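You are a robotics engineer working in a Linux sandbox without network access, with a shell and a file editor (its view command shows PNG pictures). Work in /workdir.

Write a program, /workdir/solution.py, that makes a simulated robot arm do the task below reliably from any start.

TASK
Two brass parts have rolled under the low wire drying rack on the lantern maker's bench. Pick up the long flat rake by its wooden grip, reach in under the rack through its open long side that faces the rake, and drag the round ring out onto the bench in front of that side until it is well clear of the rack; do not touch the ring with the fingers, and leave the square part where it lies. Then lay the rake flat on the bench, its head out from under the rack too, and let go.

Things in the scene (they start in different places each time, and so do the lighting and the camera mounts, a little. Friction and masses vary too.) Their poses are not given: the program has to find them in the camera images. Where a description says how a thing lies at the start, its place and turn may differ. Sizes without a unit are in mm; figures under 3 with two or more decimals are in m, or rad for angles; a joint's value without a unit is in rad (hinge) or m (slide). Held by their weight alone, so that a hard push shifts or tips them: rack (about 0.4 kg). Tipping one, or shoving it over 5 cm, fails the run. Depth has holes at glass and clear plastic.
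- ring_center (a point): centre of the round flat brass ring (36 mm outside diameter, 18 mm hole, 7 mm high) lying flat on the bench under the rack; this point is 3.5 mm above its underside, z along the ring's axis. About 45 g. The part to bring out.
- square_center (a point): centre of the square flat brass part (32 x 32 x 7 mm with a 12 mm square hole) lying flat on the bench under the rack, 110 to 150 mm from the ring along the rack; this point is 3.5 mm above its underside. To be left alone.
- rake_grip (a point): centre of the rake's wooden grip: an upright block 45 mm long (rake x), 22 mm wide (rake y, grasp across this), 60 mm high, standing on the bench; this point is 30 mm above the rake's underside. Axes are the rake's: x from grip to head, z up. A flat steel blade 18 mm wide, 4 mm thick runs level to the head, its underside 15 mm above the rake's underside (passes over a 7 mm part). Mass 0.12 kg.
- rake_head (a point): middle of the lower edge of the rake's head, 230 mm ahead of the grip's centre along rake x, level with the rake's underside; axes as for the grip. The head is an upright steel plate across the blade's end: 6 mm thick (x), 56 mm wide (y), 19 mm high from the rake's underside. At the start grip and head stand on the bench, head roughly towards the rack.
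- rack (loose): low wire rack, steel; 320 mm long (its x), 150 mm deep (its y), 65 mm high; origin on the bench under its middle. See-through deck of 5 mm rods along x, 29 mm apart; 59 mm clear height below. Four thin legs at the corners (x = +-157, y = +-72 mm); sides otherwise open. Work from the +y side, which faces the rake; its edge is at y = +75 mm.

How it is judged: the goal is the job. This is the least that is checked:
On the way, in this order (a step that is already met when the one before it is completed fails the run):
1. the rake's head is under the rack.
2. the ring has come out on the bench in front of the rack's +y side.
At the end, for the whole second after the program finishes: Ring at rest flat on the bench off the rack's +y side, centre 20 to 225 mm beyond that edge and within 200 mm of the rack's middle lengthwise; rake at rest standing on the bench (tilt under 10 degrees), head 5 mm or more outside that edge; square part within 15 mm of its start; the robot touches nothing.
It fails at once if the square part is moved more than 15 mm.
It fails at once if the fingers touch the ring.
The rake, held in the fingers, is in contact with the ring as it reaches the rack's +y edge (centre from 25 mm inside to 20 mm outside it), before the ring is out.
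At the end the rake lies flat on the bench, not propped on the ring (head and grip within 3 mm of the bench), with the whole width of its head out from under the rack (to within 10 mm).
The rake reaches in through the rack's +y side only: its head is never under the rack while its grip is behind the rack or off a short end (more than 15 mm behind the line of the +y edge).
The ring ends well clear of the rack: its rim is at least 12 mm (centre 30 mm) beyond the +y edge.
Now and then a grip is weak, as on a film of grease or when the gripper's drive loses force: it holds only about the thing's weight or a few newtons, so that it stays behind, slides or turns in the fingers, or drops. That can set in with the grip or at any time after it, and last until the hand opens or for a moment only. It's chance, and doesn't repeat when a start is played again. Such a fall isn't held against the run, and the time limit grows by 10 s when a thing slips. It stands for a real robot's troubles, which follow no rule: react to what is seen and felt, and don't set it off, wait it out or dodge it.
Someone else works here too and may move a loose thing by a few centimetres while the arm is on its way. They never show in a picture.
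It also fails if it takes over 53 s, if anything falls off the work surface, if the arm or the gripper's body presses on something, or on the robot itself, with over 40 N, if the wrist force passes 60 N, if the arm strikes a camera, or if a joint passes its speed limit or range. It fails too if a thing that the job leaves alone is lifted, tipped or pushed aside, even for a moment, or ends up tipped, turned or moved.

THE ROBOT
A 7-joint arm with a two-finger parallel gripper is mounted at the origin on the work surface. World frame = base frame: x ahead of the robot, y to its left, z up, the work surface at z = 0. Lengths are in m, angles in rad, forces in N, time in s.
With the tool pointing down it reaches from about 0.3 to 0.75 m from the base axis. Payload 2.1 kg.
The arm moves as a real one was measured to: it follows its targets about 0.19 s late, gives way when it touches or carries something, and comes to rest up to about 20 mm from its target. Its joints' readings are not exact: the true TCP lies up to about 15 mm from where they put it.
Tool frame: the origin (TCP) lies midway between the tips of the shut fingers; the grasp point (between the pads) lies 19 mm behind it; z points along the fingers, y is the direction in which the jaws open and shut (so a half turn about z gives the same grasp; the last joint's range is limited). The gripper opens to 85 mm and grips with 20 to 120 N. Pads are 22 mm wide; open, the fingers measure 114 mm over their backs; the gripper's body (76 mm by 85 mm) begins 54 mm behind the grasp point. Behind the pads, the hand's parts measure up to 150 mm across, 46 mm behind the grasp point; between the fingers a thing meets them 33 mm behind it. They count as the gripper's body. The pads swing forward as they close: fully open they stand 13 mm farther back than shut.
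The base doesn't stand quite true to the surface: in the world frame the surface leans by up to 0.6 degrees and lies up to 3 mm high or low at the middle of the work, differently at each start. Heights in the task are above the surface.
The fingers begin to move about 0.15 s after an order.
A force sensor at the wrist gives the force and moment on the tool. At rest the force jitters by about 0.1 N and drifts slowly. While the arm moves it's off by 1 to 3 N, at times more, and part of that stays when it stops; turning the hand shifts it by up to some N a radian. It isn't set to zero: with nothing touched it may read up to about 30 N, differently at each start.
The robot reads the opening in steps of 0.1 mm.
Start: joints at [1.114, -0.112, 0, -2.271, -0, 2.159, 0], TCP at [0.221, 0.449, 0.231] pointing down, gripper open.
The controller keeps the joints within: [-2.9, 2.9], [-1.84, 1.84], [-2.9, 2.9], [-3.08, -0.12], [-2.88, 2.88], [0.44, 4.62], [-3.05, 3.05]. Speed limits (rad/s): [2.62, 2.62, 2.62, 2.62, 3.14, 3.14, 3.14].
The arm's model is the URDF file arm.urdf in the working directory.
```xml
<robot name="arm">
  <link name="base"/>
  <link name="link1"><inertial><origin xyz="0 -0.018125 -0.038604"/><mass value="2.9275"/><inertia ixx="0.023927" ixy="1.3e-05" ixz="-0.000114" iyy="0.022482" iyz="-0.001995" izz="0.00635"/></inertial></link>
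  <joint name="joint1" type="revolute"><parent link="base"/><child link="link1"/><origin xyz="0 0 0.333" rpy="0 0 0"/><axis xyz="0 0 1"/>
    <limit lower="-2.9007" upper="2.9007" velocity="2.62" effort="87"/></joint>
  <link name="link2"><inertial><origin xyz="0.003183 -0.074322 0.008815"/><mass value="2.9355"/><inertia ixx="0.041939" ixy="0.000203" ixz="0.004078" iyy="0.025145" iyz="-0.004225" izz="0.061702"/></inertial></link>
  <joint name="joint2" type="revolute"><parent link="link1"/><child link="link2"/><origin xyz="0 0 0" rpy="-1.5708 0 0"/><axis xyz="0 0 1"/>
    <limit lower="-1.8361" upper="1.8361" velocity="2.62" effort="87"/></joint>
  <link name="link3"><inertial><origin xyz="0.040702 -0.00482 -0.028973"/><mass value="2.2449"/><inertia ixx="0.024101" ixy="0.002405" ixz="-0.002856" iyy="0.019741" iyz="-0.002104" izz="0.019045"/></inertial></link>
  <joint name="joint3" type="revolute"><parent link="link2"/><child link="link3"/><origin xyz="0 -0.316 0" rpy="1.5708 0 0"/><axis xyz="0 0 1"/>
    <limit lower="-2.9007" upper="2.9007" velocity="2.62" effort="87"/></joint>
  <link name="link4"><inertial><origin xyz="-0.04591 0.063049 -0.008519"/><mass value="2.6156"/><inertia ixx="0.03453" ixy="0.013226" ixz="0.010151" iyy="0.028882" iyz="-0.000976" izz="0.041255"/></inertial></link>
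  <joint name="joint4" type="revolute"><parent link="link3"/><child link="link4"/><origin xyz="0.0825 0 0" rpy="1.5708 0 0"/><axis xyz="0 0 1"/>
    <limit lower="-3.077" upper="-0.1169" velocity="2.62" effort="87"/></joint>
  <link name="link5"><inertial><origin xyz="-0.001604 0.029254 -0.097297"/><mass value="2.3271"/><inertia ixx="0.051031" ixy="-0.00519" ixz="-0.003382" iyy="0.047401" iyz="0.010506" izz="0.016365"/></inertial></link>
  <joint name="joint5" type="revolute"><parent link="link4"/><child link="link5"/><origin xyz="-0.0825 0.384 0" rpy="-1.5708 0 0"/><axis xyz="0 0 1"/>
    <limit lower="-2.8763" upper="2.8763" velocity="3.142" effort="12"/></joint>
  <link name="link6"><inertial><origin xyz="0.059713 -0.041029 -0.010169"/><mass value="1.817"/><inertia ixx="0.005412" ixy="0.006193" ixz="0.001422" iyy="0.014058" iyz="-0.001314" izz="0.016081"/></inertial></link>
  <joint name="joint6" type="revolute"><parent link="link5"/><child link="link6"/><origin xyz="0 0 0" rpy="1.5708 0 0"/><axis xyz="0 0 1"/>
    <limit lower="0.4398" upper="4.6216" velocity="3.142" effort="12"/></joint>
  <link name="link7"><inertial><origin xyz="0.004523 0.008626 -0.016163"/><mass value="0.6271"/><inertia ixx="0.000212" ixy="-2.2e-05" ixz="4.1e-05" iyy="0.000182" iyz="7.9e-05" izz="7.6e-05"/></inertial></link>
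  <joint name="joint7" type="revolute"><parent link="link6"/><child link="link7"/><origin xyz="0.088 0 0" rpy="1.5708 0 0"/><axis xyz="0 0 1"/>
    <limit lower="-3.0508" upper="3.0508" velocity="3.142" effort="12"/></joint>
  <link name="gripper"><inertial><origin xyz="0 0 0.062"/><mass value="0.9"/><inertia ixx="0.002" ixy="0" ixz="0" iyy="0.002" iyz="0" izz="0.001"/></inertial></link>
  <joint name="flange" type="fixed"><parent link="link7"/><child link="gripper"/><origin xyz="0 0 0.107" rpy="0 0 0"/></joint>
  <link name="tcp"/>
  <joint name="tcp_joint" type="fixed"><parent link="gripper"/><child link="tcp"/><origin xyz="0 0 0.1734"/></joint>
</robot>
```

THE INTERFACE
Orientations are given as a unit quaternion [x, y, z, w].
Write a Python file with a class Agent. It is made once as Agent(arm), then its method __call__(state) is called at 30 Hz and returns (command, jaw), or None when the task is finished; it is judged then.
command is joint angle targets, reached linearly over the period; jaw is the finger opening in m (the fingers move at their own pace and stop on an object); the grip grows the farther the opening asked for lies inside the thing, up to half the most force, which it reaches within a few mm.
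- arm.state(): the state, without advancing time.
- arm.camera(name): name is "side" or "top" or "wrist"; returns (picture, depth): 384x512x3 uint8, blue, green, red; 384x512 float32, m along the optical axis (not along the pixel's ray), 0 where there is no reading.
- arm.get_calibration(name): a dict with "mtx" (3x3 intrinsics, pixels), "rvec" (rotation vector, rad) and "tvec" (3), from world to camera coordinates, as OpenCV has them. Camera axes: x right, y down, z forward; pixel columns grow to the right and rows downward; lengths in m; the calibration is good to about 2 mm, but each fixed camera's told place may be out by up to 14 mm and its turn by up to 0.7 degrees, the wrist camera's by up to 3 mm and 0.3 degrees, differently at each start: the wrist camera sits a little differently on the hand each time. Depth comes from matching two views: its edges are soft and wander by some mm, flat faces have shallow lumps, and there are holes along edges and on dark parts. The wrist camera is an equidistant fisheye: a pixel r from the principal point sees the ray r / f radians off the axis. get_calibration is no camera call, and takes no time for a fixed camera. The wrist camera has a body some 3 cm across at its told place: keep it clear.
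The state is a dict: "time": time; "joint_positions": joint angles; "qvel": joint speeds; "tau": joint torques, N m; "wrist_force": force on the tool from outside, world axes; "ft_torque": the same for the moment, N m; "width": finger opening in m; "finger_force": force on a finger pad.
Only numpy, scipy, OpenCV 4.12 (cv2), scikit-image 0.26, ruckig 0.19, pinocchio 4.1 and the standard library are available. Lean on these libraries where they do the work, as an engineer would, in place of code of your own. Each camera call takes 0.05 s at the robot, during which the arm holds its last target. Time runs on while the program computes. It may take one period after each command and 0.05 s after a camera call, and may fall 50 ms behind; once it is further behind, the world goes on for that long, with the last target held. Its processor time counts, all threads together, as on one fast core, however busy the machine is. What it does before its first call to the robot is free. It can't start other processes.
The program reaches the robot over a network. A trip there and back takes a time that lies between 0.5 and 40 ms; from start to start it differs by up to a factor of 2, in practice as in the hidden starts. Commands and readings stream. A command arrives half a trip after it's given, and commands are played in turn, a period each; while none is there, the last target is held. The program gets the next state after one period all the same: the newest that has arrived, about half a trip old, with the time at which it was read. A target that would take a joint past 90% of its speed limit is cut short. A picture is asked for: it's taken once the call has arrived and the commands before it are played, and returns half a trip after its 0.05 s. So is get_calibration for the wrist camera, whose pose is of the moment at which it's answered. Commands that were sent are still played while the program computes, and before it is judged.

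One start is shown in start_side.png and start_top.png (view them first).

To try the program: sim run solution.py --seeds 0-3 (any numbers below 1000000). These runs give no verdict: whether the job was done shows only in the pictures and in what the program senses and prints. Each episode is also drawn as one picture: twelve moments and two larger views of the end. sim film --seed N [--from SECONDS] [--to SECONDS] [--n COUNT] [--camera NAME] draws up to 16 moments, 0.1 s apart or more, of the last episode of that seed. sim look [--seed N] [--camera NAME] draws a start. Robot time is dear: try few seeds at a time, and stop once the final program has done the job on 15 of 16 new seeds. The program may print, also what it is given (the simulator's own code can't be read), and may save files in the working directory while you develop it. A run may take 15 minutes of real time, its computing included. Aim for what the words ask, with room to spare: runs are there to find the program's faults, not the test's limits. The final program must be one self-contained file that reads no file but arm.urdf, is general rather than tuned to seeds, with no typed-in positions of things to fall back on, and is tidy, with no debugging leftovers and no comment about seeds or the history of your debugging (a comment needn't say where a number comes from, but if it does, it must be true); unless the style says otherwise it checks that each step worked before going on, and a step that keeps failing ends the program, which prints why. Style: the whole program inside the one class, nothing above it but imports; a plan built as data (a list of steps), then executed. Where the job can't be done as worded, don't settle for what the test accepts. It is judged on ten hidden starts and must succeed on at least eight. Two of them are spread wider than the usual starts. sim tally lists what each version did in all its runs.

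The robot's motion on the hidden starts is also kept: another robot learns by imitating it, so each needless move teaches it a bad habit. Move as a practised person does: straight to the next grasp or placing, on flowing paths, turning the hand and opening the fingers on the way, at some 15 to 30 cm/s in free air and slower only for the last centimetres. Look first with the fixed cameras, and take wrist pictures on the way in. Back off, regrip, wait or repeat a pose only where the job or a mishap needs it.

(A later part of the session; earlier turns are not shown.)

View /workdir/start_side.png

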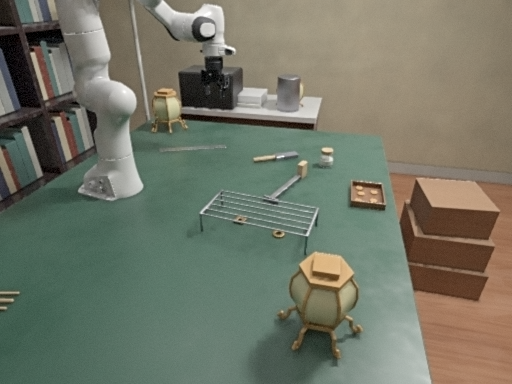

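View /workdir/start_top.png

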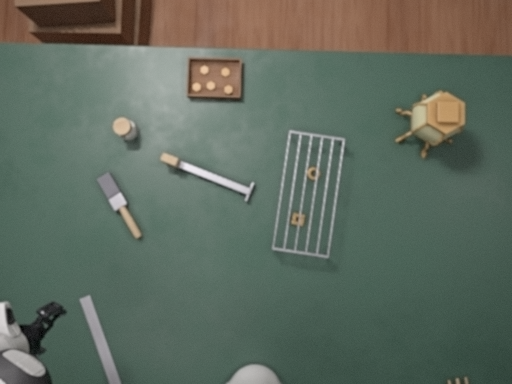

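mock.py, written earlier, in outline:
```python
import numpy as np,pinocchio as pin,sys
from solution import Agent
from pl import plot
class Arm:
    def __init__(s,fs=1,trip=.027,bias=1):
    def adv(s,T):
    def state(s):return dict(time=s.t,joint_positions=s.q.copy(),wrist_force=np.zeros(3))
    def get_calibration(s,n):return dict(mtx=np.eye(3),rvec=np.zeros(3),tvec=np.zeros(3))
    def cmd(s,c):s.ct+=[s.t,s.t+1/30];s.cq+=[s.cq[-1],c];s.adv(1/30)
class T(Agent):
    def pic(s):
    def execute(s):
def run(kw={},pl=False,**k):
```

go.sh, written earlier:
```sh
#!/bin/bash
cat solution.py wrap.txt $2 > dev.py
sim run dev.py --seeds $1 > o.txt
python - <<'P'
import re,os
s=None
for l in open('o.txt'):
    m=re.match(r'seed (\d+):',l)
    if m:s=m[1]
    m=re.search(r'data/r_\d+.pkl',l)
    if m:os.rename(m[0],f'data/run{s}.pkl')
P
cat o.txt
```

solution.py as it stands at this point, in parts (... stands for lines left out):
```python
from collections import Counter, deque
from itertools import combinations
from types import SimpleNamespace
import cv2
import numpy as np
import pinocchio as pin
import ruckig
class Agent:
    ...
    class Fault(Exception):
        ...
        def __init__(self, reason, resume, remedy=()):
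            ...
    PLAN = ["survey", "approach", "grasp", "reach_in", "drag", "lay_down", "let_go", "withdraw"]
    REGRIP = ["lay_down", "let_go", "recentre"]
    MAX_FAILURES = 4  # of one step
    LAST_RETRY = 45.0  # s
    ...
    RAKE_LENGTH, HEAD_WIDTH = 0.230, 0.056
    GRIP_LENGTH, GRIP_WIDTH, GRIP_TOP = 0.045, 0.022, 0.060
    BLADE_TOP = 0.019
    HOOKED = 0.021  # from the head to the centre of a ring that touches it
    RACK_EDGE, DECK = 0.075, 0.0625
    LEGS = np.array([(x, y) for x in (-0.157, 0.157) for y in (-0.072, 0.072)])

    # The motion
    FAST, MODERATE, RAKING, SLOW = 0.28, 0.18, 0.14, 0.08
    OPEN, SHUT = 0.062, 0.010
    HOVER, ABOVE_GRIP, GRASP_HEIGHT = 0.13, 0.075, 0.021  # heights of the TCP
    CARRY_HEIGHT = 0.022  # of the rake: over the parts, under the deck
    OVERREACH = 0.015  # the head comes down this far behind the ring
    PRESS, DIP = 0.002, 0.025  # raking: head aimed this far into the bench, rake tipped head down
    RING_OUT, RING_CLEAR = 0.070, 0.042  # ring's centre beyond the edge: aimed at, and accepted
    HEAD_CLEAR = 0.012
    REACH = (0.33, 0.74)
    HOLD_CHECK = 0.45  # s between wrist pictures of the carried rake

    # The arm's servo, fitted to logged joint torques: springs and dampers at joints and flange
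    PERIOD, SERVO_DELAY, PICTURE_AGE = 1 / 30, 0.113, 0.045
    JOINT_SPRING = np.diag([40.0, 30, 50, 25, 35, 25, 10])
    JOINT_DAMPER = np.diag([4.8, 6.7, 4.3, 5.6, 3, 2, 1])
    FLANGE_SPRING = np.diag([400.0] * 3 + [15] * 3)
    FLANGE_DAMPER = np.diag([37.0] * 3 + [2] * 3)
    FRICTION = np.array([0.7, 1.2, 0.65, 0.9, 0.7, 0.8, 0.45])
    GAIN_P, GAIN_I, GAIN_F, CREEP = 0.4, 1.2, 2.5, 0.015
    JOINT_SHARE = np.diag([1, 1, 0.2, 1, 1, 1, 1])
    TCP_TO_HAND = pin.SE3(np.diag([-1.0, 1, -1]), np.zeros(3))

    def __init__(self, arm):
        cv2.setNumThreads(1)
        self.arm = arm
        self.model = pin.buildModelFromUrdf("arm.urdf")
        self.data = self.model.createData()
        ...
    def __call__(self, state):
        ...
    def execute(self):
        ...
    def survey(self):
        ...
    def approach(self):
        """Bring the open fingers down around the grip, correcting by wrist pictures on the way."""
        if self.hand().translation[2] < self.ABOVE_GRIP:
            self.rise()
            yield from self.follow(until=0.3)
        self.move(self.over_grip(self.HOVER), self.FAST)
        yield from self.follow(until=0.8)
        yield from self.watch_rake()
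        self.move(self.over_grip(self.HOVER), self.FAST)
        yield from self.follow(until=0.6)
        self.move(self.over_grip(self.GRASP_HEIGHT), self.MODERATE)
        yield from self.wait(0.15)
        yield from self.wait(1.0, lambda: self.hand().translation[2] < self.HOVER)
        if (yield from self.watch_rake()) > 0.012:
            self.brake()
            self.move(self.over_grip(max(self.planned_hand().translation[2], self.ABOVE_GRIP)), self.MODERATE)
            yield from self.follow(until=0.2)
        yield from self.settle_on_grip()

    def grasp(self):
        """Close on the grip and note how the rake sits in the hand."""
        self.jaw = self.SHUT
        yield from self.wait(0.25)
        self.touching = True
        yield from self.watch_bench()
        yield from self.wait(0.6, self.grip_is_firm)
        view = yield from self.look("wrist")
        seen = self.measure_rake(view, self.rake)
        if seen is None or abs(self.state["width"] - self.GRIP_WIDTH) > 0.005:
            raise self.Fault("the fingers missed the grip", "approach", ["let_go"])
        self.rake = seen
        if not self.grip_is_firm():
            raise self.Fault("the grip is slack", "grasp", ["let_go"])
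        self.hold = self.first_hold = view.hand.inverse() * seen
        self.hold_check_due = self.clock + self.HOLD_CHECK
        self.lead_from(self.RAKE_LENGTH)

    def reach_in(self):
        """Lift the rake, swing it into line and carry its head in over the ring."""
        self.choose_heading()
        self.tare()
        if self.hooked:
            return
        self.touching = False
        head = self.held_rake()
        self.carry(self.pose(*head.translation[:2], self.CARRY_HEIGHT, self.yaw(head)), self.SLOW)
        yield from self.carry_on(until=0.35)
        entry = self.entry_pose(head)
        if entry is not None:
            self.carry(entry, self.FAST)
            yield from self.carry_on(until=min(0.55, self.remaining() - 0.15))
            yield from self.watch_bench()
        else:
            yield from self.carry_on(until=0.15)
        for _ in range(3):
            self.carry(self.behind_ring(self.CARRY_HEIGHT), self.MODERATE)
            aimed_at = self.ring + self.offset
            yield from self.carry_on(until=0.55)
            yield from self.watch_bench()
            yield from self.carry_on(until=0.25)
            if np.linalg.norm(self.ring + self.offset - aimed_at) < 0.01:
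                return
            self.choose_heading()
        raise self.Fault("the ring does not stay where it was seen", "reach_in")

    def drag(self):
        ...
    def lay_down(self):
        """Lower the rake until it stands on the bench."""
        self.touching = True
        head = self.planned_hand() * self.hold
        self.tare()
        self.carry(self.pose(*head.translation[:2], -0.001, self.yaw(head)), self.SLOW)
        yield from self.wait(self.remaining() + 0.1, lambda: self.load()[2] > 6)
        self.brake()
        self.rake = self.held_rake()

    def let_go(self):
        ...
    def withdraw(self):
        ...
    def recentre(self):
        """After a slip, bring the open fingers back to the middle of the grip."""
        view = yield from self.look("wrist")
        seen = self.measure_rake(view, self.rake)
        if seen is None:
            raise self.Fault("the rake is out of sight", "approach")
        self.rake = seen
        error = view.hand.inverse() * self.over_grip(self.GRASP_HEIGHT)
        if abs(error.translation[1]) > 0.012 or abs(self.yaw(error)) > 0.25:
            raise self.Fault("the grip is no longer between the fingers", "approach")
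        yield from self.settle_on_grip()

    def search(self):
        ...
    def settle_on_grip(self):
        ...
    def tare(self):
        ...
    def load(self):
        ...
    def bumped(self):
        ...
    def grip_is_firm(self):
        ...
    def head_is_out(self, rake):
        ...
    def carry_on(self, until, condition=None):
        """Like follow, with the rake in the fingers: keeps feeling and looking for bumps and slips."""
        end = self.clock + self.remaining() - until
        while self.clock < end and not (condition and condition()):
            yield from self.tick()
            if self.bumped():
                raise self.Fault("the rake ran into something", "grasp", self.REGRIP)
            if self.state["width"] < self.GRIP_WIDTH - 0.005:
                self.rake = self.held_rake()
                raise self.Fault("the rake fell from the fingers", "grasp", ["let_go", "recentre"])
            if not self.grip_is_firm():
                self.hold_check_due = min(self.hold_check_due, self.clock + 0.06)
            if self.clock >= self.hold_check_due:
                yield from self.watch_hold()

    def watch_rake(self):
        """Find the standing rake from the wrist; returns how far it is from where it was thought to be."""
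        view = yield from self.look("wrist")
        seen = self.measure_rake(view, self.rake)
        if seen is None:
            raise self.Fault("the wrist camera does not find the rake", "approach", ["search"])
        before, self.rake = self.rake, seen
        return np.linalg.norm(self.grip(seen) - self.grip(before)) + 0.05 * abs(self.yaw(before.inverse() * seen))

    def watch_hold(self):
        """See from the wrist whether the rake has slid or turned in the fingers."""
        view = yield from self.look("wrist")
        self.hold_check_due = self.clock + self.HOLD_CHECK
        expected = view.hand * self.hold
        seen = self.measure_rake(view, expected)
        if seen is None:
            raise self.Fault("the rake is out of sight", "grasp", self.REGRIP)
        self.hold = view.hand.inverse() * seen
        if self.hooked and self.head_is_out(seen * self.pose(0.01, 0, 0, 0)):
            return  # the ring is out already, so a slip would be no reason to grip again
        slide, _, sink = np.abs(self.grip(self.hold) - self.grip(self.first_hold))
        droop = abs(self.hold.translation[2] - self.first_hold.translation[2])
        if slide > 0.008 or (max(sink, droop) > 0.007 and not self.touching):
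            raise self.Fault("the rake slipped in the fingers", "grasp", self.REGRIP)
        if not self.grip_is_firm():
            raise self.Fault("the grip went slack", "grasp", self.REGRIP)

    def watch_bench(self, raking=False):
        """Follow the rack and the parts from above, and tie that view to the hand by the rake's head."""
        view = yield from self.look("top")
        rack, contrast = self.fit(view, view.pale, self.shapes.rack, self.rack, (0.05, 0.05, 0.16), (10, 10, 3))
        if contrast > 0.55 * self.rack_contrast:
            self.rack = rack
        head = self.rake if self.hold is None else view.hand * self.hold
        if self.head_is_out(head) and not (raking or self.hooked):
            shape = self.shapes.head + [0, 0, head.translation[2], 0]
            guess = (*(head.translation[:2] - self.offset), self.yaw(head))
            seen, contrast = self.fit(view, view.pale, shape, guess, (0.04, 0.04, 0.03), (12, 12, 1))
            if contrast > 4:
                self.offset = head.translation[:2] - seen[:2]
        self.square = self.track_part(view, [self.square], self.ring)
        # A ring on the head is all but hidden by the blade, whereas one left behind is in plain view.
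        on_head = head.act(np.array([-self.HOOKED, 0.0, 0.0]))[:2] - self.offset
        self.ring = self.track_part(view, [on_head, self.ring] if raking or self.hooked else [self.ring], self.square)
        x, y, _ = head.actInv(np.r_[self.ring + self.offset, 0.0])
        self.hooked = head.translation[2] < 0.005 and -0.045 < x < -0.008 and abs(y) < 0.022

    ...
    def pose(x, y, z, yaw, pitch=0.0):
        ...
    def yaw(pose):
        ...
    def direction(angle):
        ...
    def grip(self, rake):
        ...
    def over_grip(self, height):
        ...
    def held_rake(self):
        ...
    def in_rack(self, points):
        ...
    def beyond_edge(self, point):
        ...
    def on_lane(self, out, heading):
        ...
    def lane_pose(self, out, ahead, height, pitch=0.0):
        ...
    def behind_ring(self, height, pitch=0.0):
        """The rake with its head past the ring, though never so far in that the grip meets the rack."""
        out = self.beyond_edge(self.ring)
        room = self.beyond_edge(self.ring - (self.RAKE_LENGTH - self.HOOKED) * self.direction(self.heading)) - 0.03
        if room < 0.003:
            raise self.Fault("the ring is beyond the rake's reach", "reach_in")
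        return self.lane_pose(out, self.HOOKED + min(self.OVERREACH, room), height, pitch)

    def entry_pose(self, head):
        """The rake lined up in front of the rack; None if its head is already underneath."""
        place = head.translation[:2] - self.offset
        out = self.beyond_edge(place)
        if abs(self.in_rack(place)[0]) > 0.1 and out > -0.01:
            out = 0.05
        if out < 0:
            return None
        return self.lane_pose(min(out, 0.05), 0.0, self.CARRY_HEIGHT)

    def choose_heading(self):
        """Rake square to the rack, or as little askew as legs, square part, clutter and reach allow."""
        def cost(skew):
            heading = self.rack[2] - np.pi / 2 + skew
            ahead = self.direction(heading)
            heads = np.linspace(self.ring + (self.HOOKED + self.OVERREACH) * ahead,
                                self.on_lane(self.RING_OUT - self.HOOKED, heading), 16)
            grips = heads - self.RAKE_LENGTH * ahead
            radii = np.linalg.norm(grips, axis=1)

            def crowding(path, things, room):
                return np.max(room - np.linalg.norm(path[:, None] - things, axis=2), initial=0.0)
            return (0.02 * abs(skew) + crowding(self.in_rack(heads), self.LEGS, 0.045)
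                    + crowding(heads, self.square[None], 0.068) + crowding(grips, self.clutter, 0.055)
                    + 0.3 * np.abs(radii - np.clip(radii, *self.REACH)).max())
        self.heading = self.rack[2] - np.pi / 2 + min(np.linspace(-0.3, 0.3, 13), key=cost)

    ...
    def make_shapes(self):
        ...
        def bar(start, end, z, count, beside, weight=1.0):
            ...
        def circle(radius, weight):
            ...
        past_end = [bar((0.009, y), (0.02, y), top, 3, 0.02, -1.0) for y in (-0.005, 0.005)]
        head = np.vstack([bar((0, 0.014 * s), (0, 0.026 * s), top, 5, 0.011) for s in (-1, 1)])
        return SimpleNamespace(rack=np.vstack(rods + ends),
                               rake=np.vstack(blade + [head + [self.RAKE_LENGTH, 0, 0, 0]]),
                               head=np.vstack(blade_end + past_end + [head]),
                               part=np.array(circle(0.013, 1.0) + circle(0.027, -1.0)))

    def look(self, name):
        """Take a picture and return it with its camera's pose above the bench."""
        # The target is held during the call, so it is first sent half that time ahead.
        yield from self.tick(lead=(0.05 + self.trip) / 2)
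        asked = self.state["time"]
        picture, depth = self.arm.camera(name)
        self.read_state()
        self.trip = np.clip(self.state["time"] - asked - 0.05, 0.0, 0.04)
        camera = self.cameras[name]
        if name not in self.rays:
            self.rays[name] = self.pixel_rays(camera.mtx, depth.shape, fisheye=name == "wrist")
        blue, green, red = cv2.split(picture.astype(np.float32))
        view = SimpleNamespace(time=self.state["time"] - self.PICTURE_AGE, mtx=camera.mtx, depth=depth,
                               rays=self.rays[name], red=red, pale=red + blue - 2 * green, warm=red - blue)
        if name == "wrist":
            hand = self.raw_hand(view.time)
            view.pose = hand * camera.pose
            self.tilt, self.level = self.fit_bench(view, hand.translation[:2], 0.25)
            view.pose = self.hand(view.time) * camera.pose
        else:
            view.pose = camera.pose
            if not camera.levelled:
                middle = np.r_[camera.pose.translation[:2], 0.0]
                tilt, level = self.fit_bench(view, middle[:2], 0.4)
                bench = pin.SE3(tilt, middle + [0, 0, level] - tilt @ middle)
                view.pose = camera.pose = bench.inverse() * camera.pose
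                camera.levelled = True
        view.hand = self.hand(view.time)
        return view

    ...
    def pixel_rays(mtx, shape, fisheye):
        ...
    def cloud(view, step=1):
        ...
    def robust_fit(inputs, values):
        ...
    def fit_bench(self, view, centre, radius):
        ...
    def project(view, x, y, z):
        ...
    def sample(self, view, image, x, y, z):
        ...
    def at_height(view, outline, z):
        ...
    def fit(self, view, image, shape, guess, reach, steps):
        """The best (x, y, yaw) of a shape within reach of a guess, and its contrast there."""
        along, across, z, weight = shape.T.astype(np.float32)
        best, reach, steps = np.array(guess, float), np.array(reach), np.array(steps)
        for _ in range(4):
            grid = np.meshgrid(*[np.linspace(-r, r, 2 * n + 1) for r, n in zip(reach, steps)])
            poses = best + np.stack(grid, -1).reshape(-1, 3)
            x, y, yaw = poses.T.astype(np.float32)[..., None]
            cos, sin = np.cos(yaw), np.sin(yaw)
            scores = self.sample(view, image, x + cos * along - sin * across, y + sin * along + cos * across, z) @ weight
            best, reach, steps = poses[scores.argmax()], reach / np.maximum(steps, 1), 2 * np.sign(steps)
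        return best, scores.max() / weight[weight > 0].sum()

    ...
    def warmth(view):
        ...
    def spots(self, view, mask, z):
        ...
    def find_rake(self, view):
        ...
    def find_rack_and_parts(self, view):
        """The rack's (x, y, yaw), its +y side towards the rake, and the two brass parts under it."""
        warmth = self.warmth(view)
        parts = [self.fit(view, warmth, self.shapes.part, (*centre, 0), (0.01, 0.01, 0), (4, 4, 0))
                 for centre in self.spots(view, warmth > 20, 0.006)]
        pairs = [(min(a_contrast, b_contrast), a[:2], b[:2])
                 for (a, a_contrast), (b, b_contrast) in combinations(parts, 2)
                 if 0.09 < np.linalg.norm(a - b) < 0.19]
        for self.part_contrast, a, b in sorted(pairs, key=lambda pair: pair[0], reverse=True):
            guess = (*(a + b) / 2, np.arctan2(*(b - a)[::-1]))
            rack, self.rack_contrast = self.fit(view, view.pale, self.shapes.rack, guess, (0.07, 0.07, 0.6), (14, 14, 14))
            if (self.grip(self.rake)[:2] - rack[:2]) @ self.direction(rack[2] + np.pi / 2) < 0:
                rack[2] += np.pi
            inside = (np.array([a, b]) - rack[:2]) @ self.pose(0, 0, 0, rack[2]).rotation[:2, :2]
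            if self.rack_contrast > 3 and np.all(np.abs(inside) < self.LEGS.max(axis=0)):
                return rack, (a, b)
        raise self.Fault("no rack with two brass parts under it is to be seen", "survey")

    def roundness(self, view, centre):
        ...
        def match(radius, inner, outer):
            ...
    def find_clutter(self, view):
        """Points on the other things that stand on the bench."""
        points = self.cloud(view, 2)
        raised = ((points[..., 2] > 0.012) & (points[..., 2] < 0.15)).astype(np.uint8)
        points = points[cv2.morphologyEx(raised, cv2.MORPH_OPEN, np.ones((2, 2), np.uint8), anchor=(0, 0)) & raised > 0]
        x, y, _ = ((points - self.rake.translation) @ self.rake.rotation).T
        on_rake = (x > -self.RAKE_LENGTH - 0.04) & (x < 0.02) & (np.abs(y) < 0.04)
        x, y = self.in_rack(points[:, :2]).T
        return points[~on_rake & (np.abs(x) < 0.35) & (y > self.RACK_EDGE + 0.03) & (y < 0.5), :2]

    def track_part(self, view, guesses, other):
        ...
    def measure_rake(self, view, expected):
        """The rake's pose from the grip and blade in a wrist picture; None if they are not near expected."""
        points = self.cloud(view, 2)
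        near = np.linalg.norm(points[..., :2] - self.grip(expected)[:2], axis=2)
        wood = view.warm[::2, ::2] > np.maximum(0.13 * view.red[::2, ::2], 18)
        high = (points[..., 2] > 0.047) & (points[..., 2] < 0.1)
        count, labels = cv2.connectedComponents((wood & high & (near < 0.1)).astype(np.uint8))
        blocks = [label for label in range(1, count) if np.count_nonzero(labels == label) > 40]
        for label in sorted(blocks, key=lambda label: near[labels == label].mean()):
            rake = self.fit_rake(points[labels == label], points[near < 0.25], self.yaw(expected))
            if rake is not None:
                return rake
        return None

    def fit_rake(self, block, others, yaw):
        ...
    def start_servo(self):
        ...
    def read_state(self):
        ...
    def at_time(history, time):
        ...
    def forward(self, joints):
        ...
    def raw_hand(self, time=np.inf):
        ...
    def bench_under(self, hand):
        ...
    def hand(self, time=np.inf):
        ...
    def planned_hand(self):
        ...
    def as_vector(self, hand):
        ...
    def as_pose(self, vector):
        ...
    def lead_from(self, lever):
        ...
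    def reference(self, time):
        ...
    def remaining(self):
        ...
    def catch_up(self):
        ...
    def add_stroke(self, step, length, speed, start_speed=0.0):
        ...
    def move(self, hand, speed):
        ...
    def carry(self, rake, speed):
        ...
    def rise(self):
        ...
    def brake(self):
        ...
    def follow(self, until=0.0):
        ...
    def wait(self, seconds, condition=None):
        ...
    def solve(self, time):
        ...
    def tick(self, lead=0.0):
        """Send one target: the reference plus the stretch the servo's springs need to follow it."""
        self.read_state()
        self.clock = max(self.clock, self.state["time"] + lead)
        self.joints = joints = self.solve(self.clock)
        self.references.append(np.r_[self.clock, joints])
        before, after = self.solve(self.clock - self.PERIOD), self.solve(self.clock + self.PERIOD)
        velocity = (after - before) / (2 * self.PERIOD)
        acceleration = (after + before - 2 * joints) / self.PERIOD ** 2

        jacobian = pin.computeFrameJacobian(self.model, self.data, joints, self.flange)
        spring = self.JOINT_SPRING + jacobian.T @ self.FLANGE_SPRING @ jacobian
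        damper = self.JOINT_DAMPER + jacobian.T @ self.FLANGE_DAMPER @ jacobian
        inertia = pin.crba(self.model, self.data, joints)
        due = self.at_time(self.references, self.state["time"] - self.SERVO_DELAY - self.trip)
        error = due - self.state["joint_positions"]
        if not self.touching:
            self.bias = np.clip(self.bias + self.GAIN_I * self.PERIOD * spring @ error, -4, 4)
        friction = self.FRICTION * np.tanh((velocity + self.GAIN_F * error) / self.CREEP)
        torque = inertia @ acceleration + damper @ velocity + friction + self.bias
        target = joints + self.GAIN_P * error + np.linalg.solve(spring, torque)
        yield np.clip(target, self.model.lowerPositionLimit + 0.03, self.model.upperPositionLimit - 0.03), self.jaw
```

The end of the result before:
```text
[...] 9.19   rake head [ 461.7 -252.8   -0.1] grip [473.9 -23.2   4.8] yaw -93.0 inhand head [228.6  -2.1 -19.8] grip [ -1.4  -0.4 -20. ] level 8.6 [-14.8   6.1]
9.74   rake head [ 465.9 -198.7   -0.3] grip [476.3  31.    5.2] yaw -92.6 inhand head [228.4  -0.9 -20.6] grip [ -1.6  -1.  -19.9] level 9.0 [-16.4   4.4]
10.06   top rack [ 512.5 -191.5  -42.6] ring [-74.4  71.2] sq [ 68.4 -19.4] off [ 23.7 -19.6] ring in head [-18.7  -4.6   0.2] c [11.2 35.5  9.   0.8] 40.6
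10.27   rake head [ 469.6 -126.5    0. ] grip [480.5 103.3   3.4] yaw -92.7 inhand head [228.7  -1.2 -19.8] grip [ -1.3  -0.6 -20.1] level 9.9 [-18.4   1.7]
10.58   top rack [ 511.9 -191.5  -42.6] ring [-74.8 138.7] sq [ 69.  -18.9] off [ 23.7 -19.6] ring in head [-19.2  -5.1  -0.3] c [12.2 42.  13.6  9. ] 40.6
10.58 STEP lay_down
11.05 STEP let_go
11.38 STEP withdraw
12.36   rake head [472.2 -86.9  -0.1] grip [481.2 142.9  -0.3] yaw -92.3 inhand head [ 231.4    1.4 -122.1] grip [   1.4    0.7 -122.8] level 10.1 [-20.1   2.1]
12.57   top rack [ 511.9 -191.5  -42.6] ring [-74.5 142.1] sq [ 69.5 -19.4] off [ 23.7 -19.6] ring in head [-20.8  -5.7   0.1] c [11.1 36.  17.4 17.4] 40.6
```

```bash
cd /workdir; python - <<'E'
s=open('solution.py').read()
def between(a,b,new):
    global s
    i=s.index(a);j=s.index(b,i);s=s[:i]+new+s[j:]
def rep(a,b):
    global s
    assert s.count(a)==1,(a,s.count(a));s=s.replace(a,b)
rep('''        yield from self.follow(until=0.8)
        yield from self.watch_rake()
''','''        yield from self.follow(until=0.8)
        if not (yield from self.glimpse_rake()):
            yield from self.follow(until=0.1)
            yield from self.watch_rake()
''')
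rep('''        if (yield from self.watch_rake()) > 0.012:
''','''        aimed_at = self.over_grip(0.0)
        yield from self.watch_rake()
        shift = aimed_at.inverse() * self.over_grip(0.0)
        if np.linalg.norm(shift.translation) > 0.012 or abs(self.yaw(shift)) > 0.15:
''')
rep('''        view = yield from self.look("wrist")
        seen = self.measure_rake(view, self.rake)
        if seen is None or abs(self.state["width"] - self.GRIP_WIDTH) > 0.005:
            raise self.Fault("the fingers missed the grip", "approach", ["let_go"])
        self.rake = seen
''','''        view = yield from self.glimpse_rake()
        if not view or abs(self.state["width"] - self.GRIP_WIDTH) > 0.005:
            raise self.Fault("the fingers missed the grip", "approach", ["let_go"])
''')
rep("self.first_hold = view.hand.inverse() * seen","self.first_hold = view.hand.inverse() * self.rake")
rep('''        view = yield from self.look("wrist")
        seen = self.measure_rake(view, self.rake)
        if seen is None:
            raise self.Fault("the rake is out of sight", "approach")
        self.rake = seen
''','''        view = yield from self.glimpse_rake()
        if not view:
            raise self.Fault("the rake is out of sight", "approach")
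''')
between("    def watch_rake","    def watch_hold",'''    def glimpse_rake(self):
        """Update the standing rake's pose from the wrist; returns the view, or None if the rake is not in it."""
        view = yield from self.look("wrist")
        seen = self.measure_rake(view, self.rake)
        if seen is None:
            return None
        self.rake = seen
        return view

    def watch_rake(self):
        if not (yield from self.glimpse_rake()):
            raise self.Fault("the wrist camera does not find the rake", "approach", ["search"])

    def rake_lost(self, reason):
        """The fault for a rake that left the hand somewhere between its last sighting and here."""
        self.rake = pin.SE3.Interpolate(self.rake, self.held_rake(), 0.5)
        return self.Fault(reason, "grasp", ["let_go", "recentre"])

''')
rep('''                self.rake = self.held_rake()
                raise self.Fault("the rake fell from the fingers", "grasp", ["let_go", "recentre"])
''','''                raise self.rake_lost("the rake left the fingers")
''')
rep('''        expected = view.hand * self.hold
        seen = self.measure_rake(view, expected)
        if seen is None:
            raise self.Fault("the rake is out of sight", "grasp", self.REGRIP)
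        self.hold = view.hand.inverse() * seen
''','''        seen = self.measure_rake(view, view.hand * self.hold)
        if seen is None:
            raise self.rake_lost("the rake is no longer seen in the hand")
        self.rake, self.hold = seen, view.hand.inverse() * seen
''')
rep('''        head = self.held_rake()
        self.carry(self.pose(*head.translation[:2], self.CARRY_HEIGHT, self.yaw(head)), self.SLOW)
        yield from self.carry_on(until=0.35)
        entry = self.entry_pose(head)
        if entry is not None:
            self.carry(entry, self.FAST)
''','''        lifted = self.lifted_rake()
        self.carry(lifted, self.MODERATE)
        yield from self.carry_on(until=0.35)
        out = self.beyond_edge(lifted.translation[:2] - self.offset)
        if out > 0:
            self.carry(self.lane_pose(min(out, self.LINE_UP), 0.0, self.CARRY_HEIGHT), self.FAST)
''')
rep("            yield from self.carry_on(until=0.55)\n","            yield from self.carry_on(until=0.7)\n")
between("    def entry_pose","    def choose_heading",'''    def lifted_rake(self):
        """The held rake at carrying height, and drawn back if a leg of the rack could be in its way."""
        rake = self.held_rake()
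        along, across = self.in_rack(rake.translation[:2] - self.offset)
        back = max(0.0, self.RACK_EDGE + self.LINE_UP - across) if abs(along) > 0.115 else 0.0
        place = rake.translation[:2] + back * self.direction(self.rack[2] + np.pi / 2)
        return self.pose(*place, self.CARRY_HEIGHT, self.yaw(rake))

''')
rep("    OVERREACH =","    LINE_UP = 0.045  # the head swings into line this far outside the rack\n    OVERREACH =")
rep("        for self.part_contrast, a, b in sorted","        for part_contrast, a, b in sorted")
rep("rack, self.rack_contrast = self.fit(","rack, contrast = self.fit(")
rep('''            if self.rack_contrast > 3 and np.all(np.abs(inside) < self.LEGS.max(axis=0)):
''','''            if contrast > 3 and np.all(np.abs(inside) < self.LEGS.max(axis=0)):
                self.rack_contrast, self.part_contrast = contrast, part_contrast
''')
rep("(wood & high & (near < 0.1))","(wood & high & (near < 0.12))")
rep("""f"Done: the ring is {1000 * self.beyond_edge(self.ring):.0f} mm clear of the rack's edge.\"""","""f"Done: the ring's centre is {1000 * self.beyond_edge(self.ring):.0f} mm beyond the rack's edge.\"""")
rep("# The arm's servo, fitted to logged joint torques: springs and dampers at joints and flange","# A model of the arm's servo: a delay, springs and dampers at the joints and the flange, friction")
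rep("    GAIN_P, GAIN_I, GAIN_F, CREEP = 0.4, 1.2, 2.5, 0.015\n","    GAIN_P, GAIN_I, GAIN_FRICTION = 0.4, 1.2, 2.5\n    CREEP = 0.015  # rad/s; the friction term fades out below this speed\n")
rep("self.GAIN_F * error","self.GAIN_FRICTION * error")
rep("    JOINT_SHARE = np.diag([1, 1, 0.2, 1, 1, 1, 1])\n","    JOINT_SHARE = np.diag([1, 1, 0.2, 1, 1, 1, 1])  # keeps the elbow from swinging out\n")
rep('''        points = points[cv2.morphologyEx(raised, cv2.MORPH_OPEN, np.ones((2, 2), np.uint8), anchor=(0, 0)) & raised > 0]
''','''        points = points[(cv2.medianBlur(raised, 3) & raised) > 0]
''')
rep('''    def look(self, name):
        """Take a picture and return it with its camera's pose above the bench."""
''','''    def look(self, name):
        """Take a picture and return it with its camera's pose above the bench.

        Colour is reduced to pale (anything but the green bench) and warm (wood and brass).
        """
''')
rep('''            scores = self.sample(view, image, x + cos * along - sin * across, y + sin * along + cos * across, z) @ weight
''','''            values = self.sample(view, image, x + cos * along - sin * across, y + sin * along + cos * across, z)
            scores = values @ weight
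''')
open('solution.py','w').write(s)
E
awk 'length>120{print FILENAME": "FNR}' solution.py
cat > t3.py <<'E'
from mock import *
class X(Agent):
    def execute(s):
        s.start_servo();P=s.pose;s.tilt=pin.exp3(np.array([-.01,-.03,0]))
        for g,l in s.G:
            s.lead_from(l);s.move(P(*g),.28);yield from s.follow();yield from s.wait(.3)
            print(g,s.state['joint_positions'],(s.hand().translation-g[:3])*1e3,pin.log3(s.hand().rotation.T@P(*g).rotation)*230)
for G in ([((.29,.2,.13,-.6),0),((.29,.2,.021,-.6),0),((.3,.05,.043,-1.3),.23),((.31,-.13,.025,-1.3,.025),.23)],[((.69,.37,.13,-2.5),0),((.69,.37,.021,-2.5),0),((.76,.2,.043,-1.8),.23),((.72,.05,.025,-1.8,.025),.23)]):
    arm=Arm();a=X(arm);a.G=G
    while (c:=a(arm.state())) is not None:arm.cmd(c[0])
    print(abs(np.diff(np.array(arm.log)[:,1:],axis=0)).max(0)*240)
E
python t3.py
F='data/\|drawn\|printed\|^1 run'
cat > x.txt <<E

W=Agent
class Agent(W):
    t0=None;done=False
    def choose_heading(s): super().choose_heading();s.heading-=.2*np.sign(s.in_rack(s.ring)[0])
    def __call__(s,st):
        c=super().__call__(st)
        if c is None:return c
        step=[e for e in s.E if 'STEP' in e][-1].split()
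        if s.t0 is None and step[2]=='drag' and st['time']-float(step[0])>=.9:s.t0=st['time'];print('loosen',s.t0)
        if s.t0 is not None and not s.done:
            if c[1]>.05:s.done=True
            else:return c[0],.0235
        return c
    def grip_is_firm(s): return True if s.t0 and not s.done else super().grip_is_firm()
E
./go.sh 15 x.txt | grep -v "$F"; python show.py 15 p| cut -c1-170 | tail -32
```

```text
(0.29, 0.2, 0.13, -0.6) [ 0.76 -0.41 -0.16 -2.87 -0.14  2.48 -1.82] [-0.24 -1.32 -1.53] [ 0.34 -0.33 -0.39]
(0.29, 0.2, 0.021, -0.6) [ 0.77 -0.   -0.17 -2.88 -0.11  2.9  -1.84] [ 1.78 -0.28 -1.23] [ 0.35  0.31 -0.07]
(0.3, 0.05, 0.043, -1.3) [ 0.33 -0.24 -0.22 -3.04 -0.22  2.84 -1.52] [6.77 0.34 3.68] [-2.81  0.23  0.2 ]
(0.31, -0.13, 0.025, -1.3, 0.025) [-0.06 -0.06 -0.37 -2.95 -0.    2.89 -2.26] [-5.    1.21 -2.44] [ 1.72 -1.31 -0.42]
[0.69 0.87 0.24 0.56 0.5  0.9  1.46]
(0.69, 0.37, 0.13, -2.5) [ 0.55  0.9  -0.09 -1.03  0.05  1.95 -0.16] [ 1.67 -0.25 -0.98] [-0.24  0.05 -0.32]
(0.69, 0.37, 0.021, -2.5) [ 0.55  1.05 -0.09 -1.05  0.06  2.12 -0.16] [ 0.14  0.64 -1.56] [-0.7  -0.13  0.04]
(0.76, 0.2, 0.043, -1.8) [ 0.29  1.02 -0.05 -1.05  0.03  2.09 -1.1 ] [-0.15 -1.15  0.17] [ 0.66 -0.39 -0.44]
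(0.72, 0.05, 0.025, -1.8, 0.025) [ 0.11  0.78 -0.05 -1.52  0.06  2.34 -1.32] [-1.05 -1.33  0.54] [-0.11  0.53 -0.45]
[0.41 0.8  0.08 1.21 0.08 0.46 0.81]
seed 15: ran (15.88 s, 0.18 s of it while the program computed)
  peaks (forces smoothed over 0.04 s; joint_speed as a share of its limit): {'wrist_N': 4.99, 'joint_speed': 0.36}
    loosen 6.3667
    7.1 s, drag: the rake is no longer seen in the hand
    7.8 s, recentre: the rake is out of sight
    Done: the ring's centre is 65 mm beyond the rack's edge.
3.70   rake head [550.6  58.4  12.5] grip [529.1 287.3  12.5] yaw -84.6 inhand head [229.2   1.1 -19.8] grip [ -0.8   1.7 -19.4] level 8.9 [-27.1  -4.5]
4.18   top rack [ 525.9 -172.8 -135.1] ring [-63.4 -13.9] sq [63.2 15.1] off [ 11.7 -12.9] ring in head [192.7 -51.5 -21.6] c [11.5 12.3 51.8 48.8] 48.4
4.33   rake head [488.9 -23.8  23.7] grip [472.  205.5  23.2] yaw -85.8 inhand head [229.3   2.  -19.9] grip [ -0.7   0.8 -19.2] level 7.4 [-24.5  -6.4]
4.88   rake head [ 469.3 -101.    25.2] grip [454.3 128.5  25.4] yaw -86.2 inhand head [229.1   1.4 -20.2] grip [ -0.9   1.  -19. ] level 6.1 [-22.4  -5.1]
5.10   top rack [ 525.3 -172.8 -135.1] ring [-62.8 -13.8] sq [63.9 15.2] off [ 11.7 -12.9] ring in head [ 49.4  -1.8 -24.6] c [11.5 52.3 49.2] 48.4
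5.42   rake head [ 474.4 -194.8   25.3] grip [458.   34.6  26.3] yaw -85.9 inhand head [229.1   2.  -20. ] grip [ -0.9   1.  -19.2] level 5.3 [-20.9  -1.6]
5.45 STEP drag
5.97   rake head [ 473.4 -227.2   11.3] grip [459.7   2.4  14.7] yaw -86.6 inhand head [229.3   0.6 -19.9] grip [ -0.7   1.4 -19.3] level 4.7 [-20.   -0.6]
6.52   rake head [ 476.  -217.1   -0.3] grip [461.4  12.4   5.1] yaw -86.3 inhand head [229.3   1.7 -19.3] grip [ -0.7   1.1 -19.1] level 5.0 [-19.5  -0.2]
7.07   rake None
7.33 STEP let_go
7.67 STEP recentre
7.78   rake None
7.78 STEP approach
8.80   rake None
9.52   rake head [ 475.5 -201.8   -0.7] grip [462.2  27.8   0.4] yaw -86.7 inhand head [ 258.4    1.2 -128.7] grip [  28.4    2.8 -129.5] level 5.7 [-21.5   0.7]
9.97   rake head [ 476.2 -203.9   -0.1] grip [462.1  25.6   0.1] yaw -86.5 inhand head [ 249.9    1.2 -125.5] grip [  19.9    1.3 -126.4] level 4.0 [-20.9   0.8]
10.53 STEP grasp
10.92   top rack [ 525.9 -172.8 -135.1] ring [-68.2  -5.6] sq [63.2 15.1] off [ 11.7 -12.9] ring in head [-22.2  -5.6   0. ] c [11.3 52.2 18.9] 48.4
11.13   rake head [ 477.2 -201.2    0. ] grip [464.   28.5   0.5] yaw -86.7 inhand head [226.3   0.3 -20.8] grip [ -3.7   1.3 -19.6] level 5.1 [-20.3  -1.3]
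11.13 STEP reach_in
11.13   skew 0.0
11.13 STEP drag
11.68   rake head [ 475.2 -177.8   -0.2] grip [461.2  51.8   0. ] yaw -86.5 inhand head [226.5   0.4 -20.4] grip [ -3.5   1.2 -19.6] level 5.4 [-21.   -2.5]
12.07   top rack [ 525.3 -172.2 -135.1] ring [-84.2  63. ] sq [63.9 14.6] off [ 11.7 -12.9] ring in head [-14.1  -6.7   0.4] c [11.5 52.2 16.2 10.7] 48.4
12.22   rake head [ 467.5 -103.3    0. ] grip [452.4 126.2   2.1] yaw -86.2 inhand head [226.7   0.8 -20.2] grip [ -3.3   1.1 -19.8] level 5.8 [-22.3  -5.3]
12.63   top rack [ 525.9 -172.8 -135.1] ring [-91.5 134.8] sq [63.4 14.1] off [ 11.7 -12.9] ring in head [-15.    3.2   0.1] c [11.7 52.4 18.8  8. ] 48.4
12.63 STEP lay_down
13.03 STEP let_go
13.37 STEP withdraw
14.35   rake head [461.1 -51.3   0.4] grip [449.4 178.4  -0.4] yaw -87.1 inhand head [ 228.8    1.9 -122.5] grip [  -1.1    6.2 -123.7] level 5.9 [-24.3  -4.8]
14.57   top rack [ 525.3 -172.2 -135.1] ring [-91. 140.] sq [64.1 13.5] off [ 11.7 -12.9] ring in head [-16.9   5.3  -0.3] c [11.6 52.  19.6 19.7] 48.4
```

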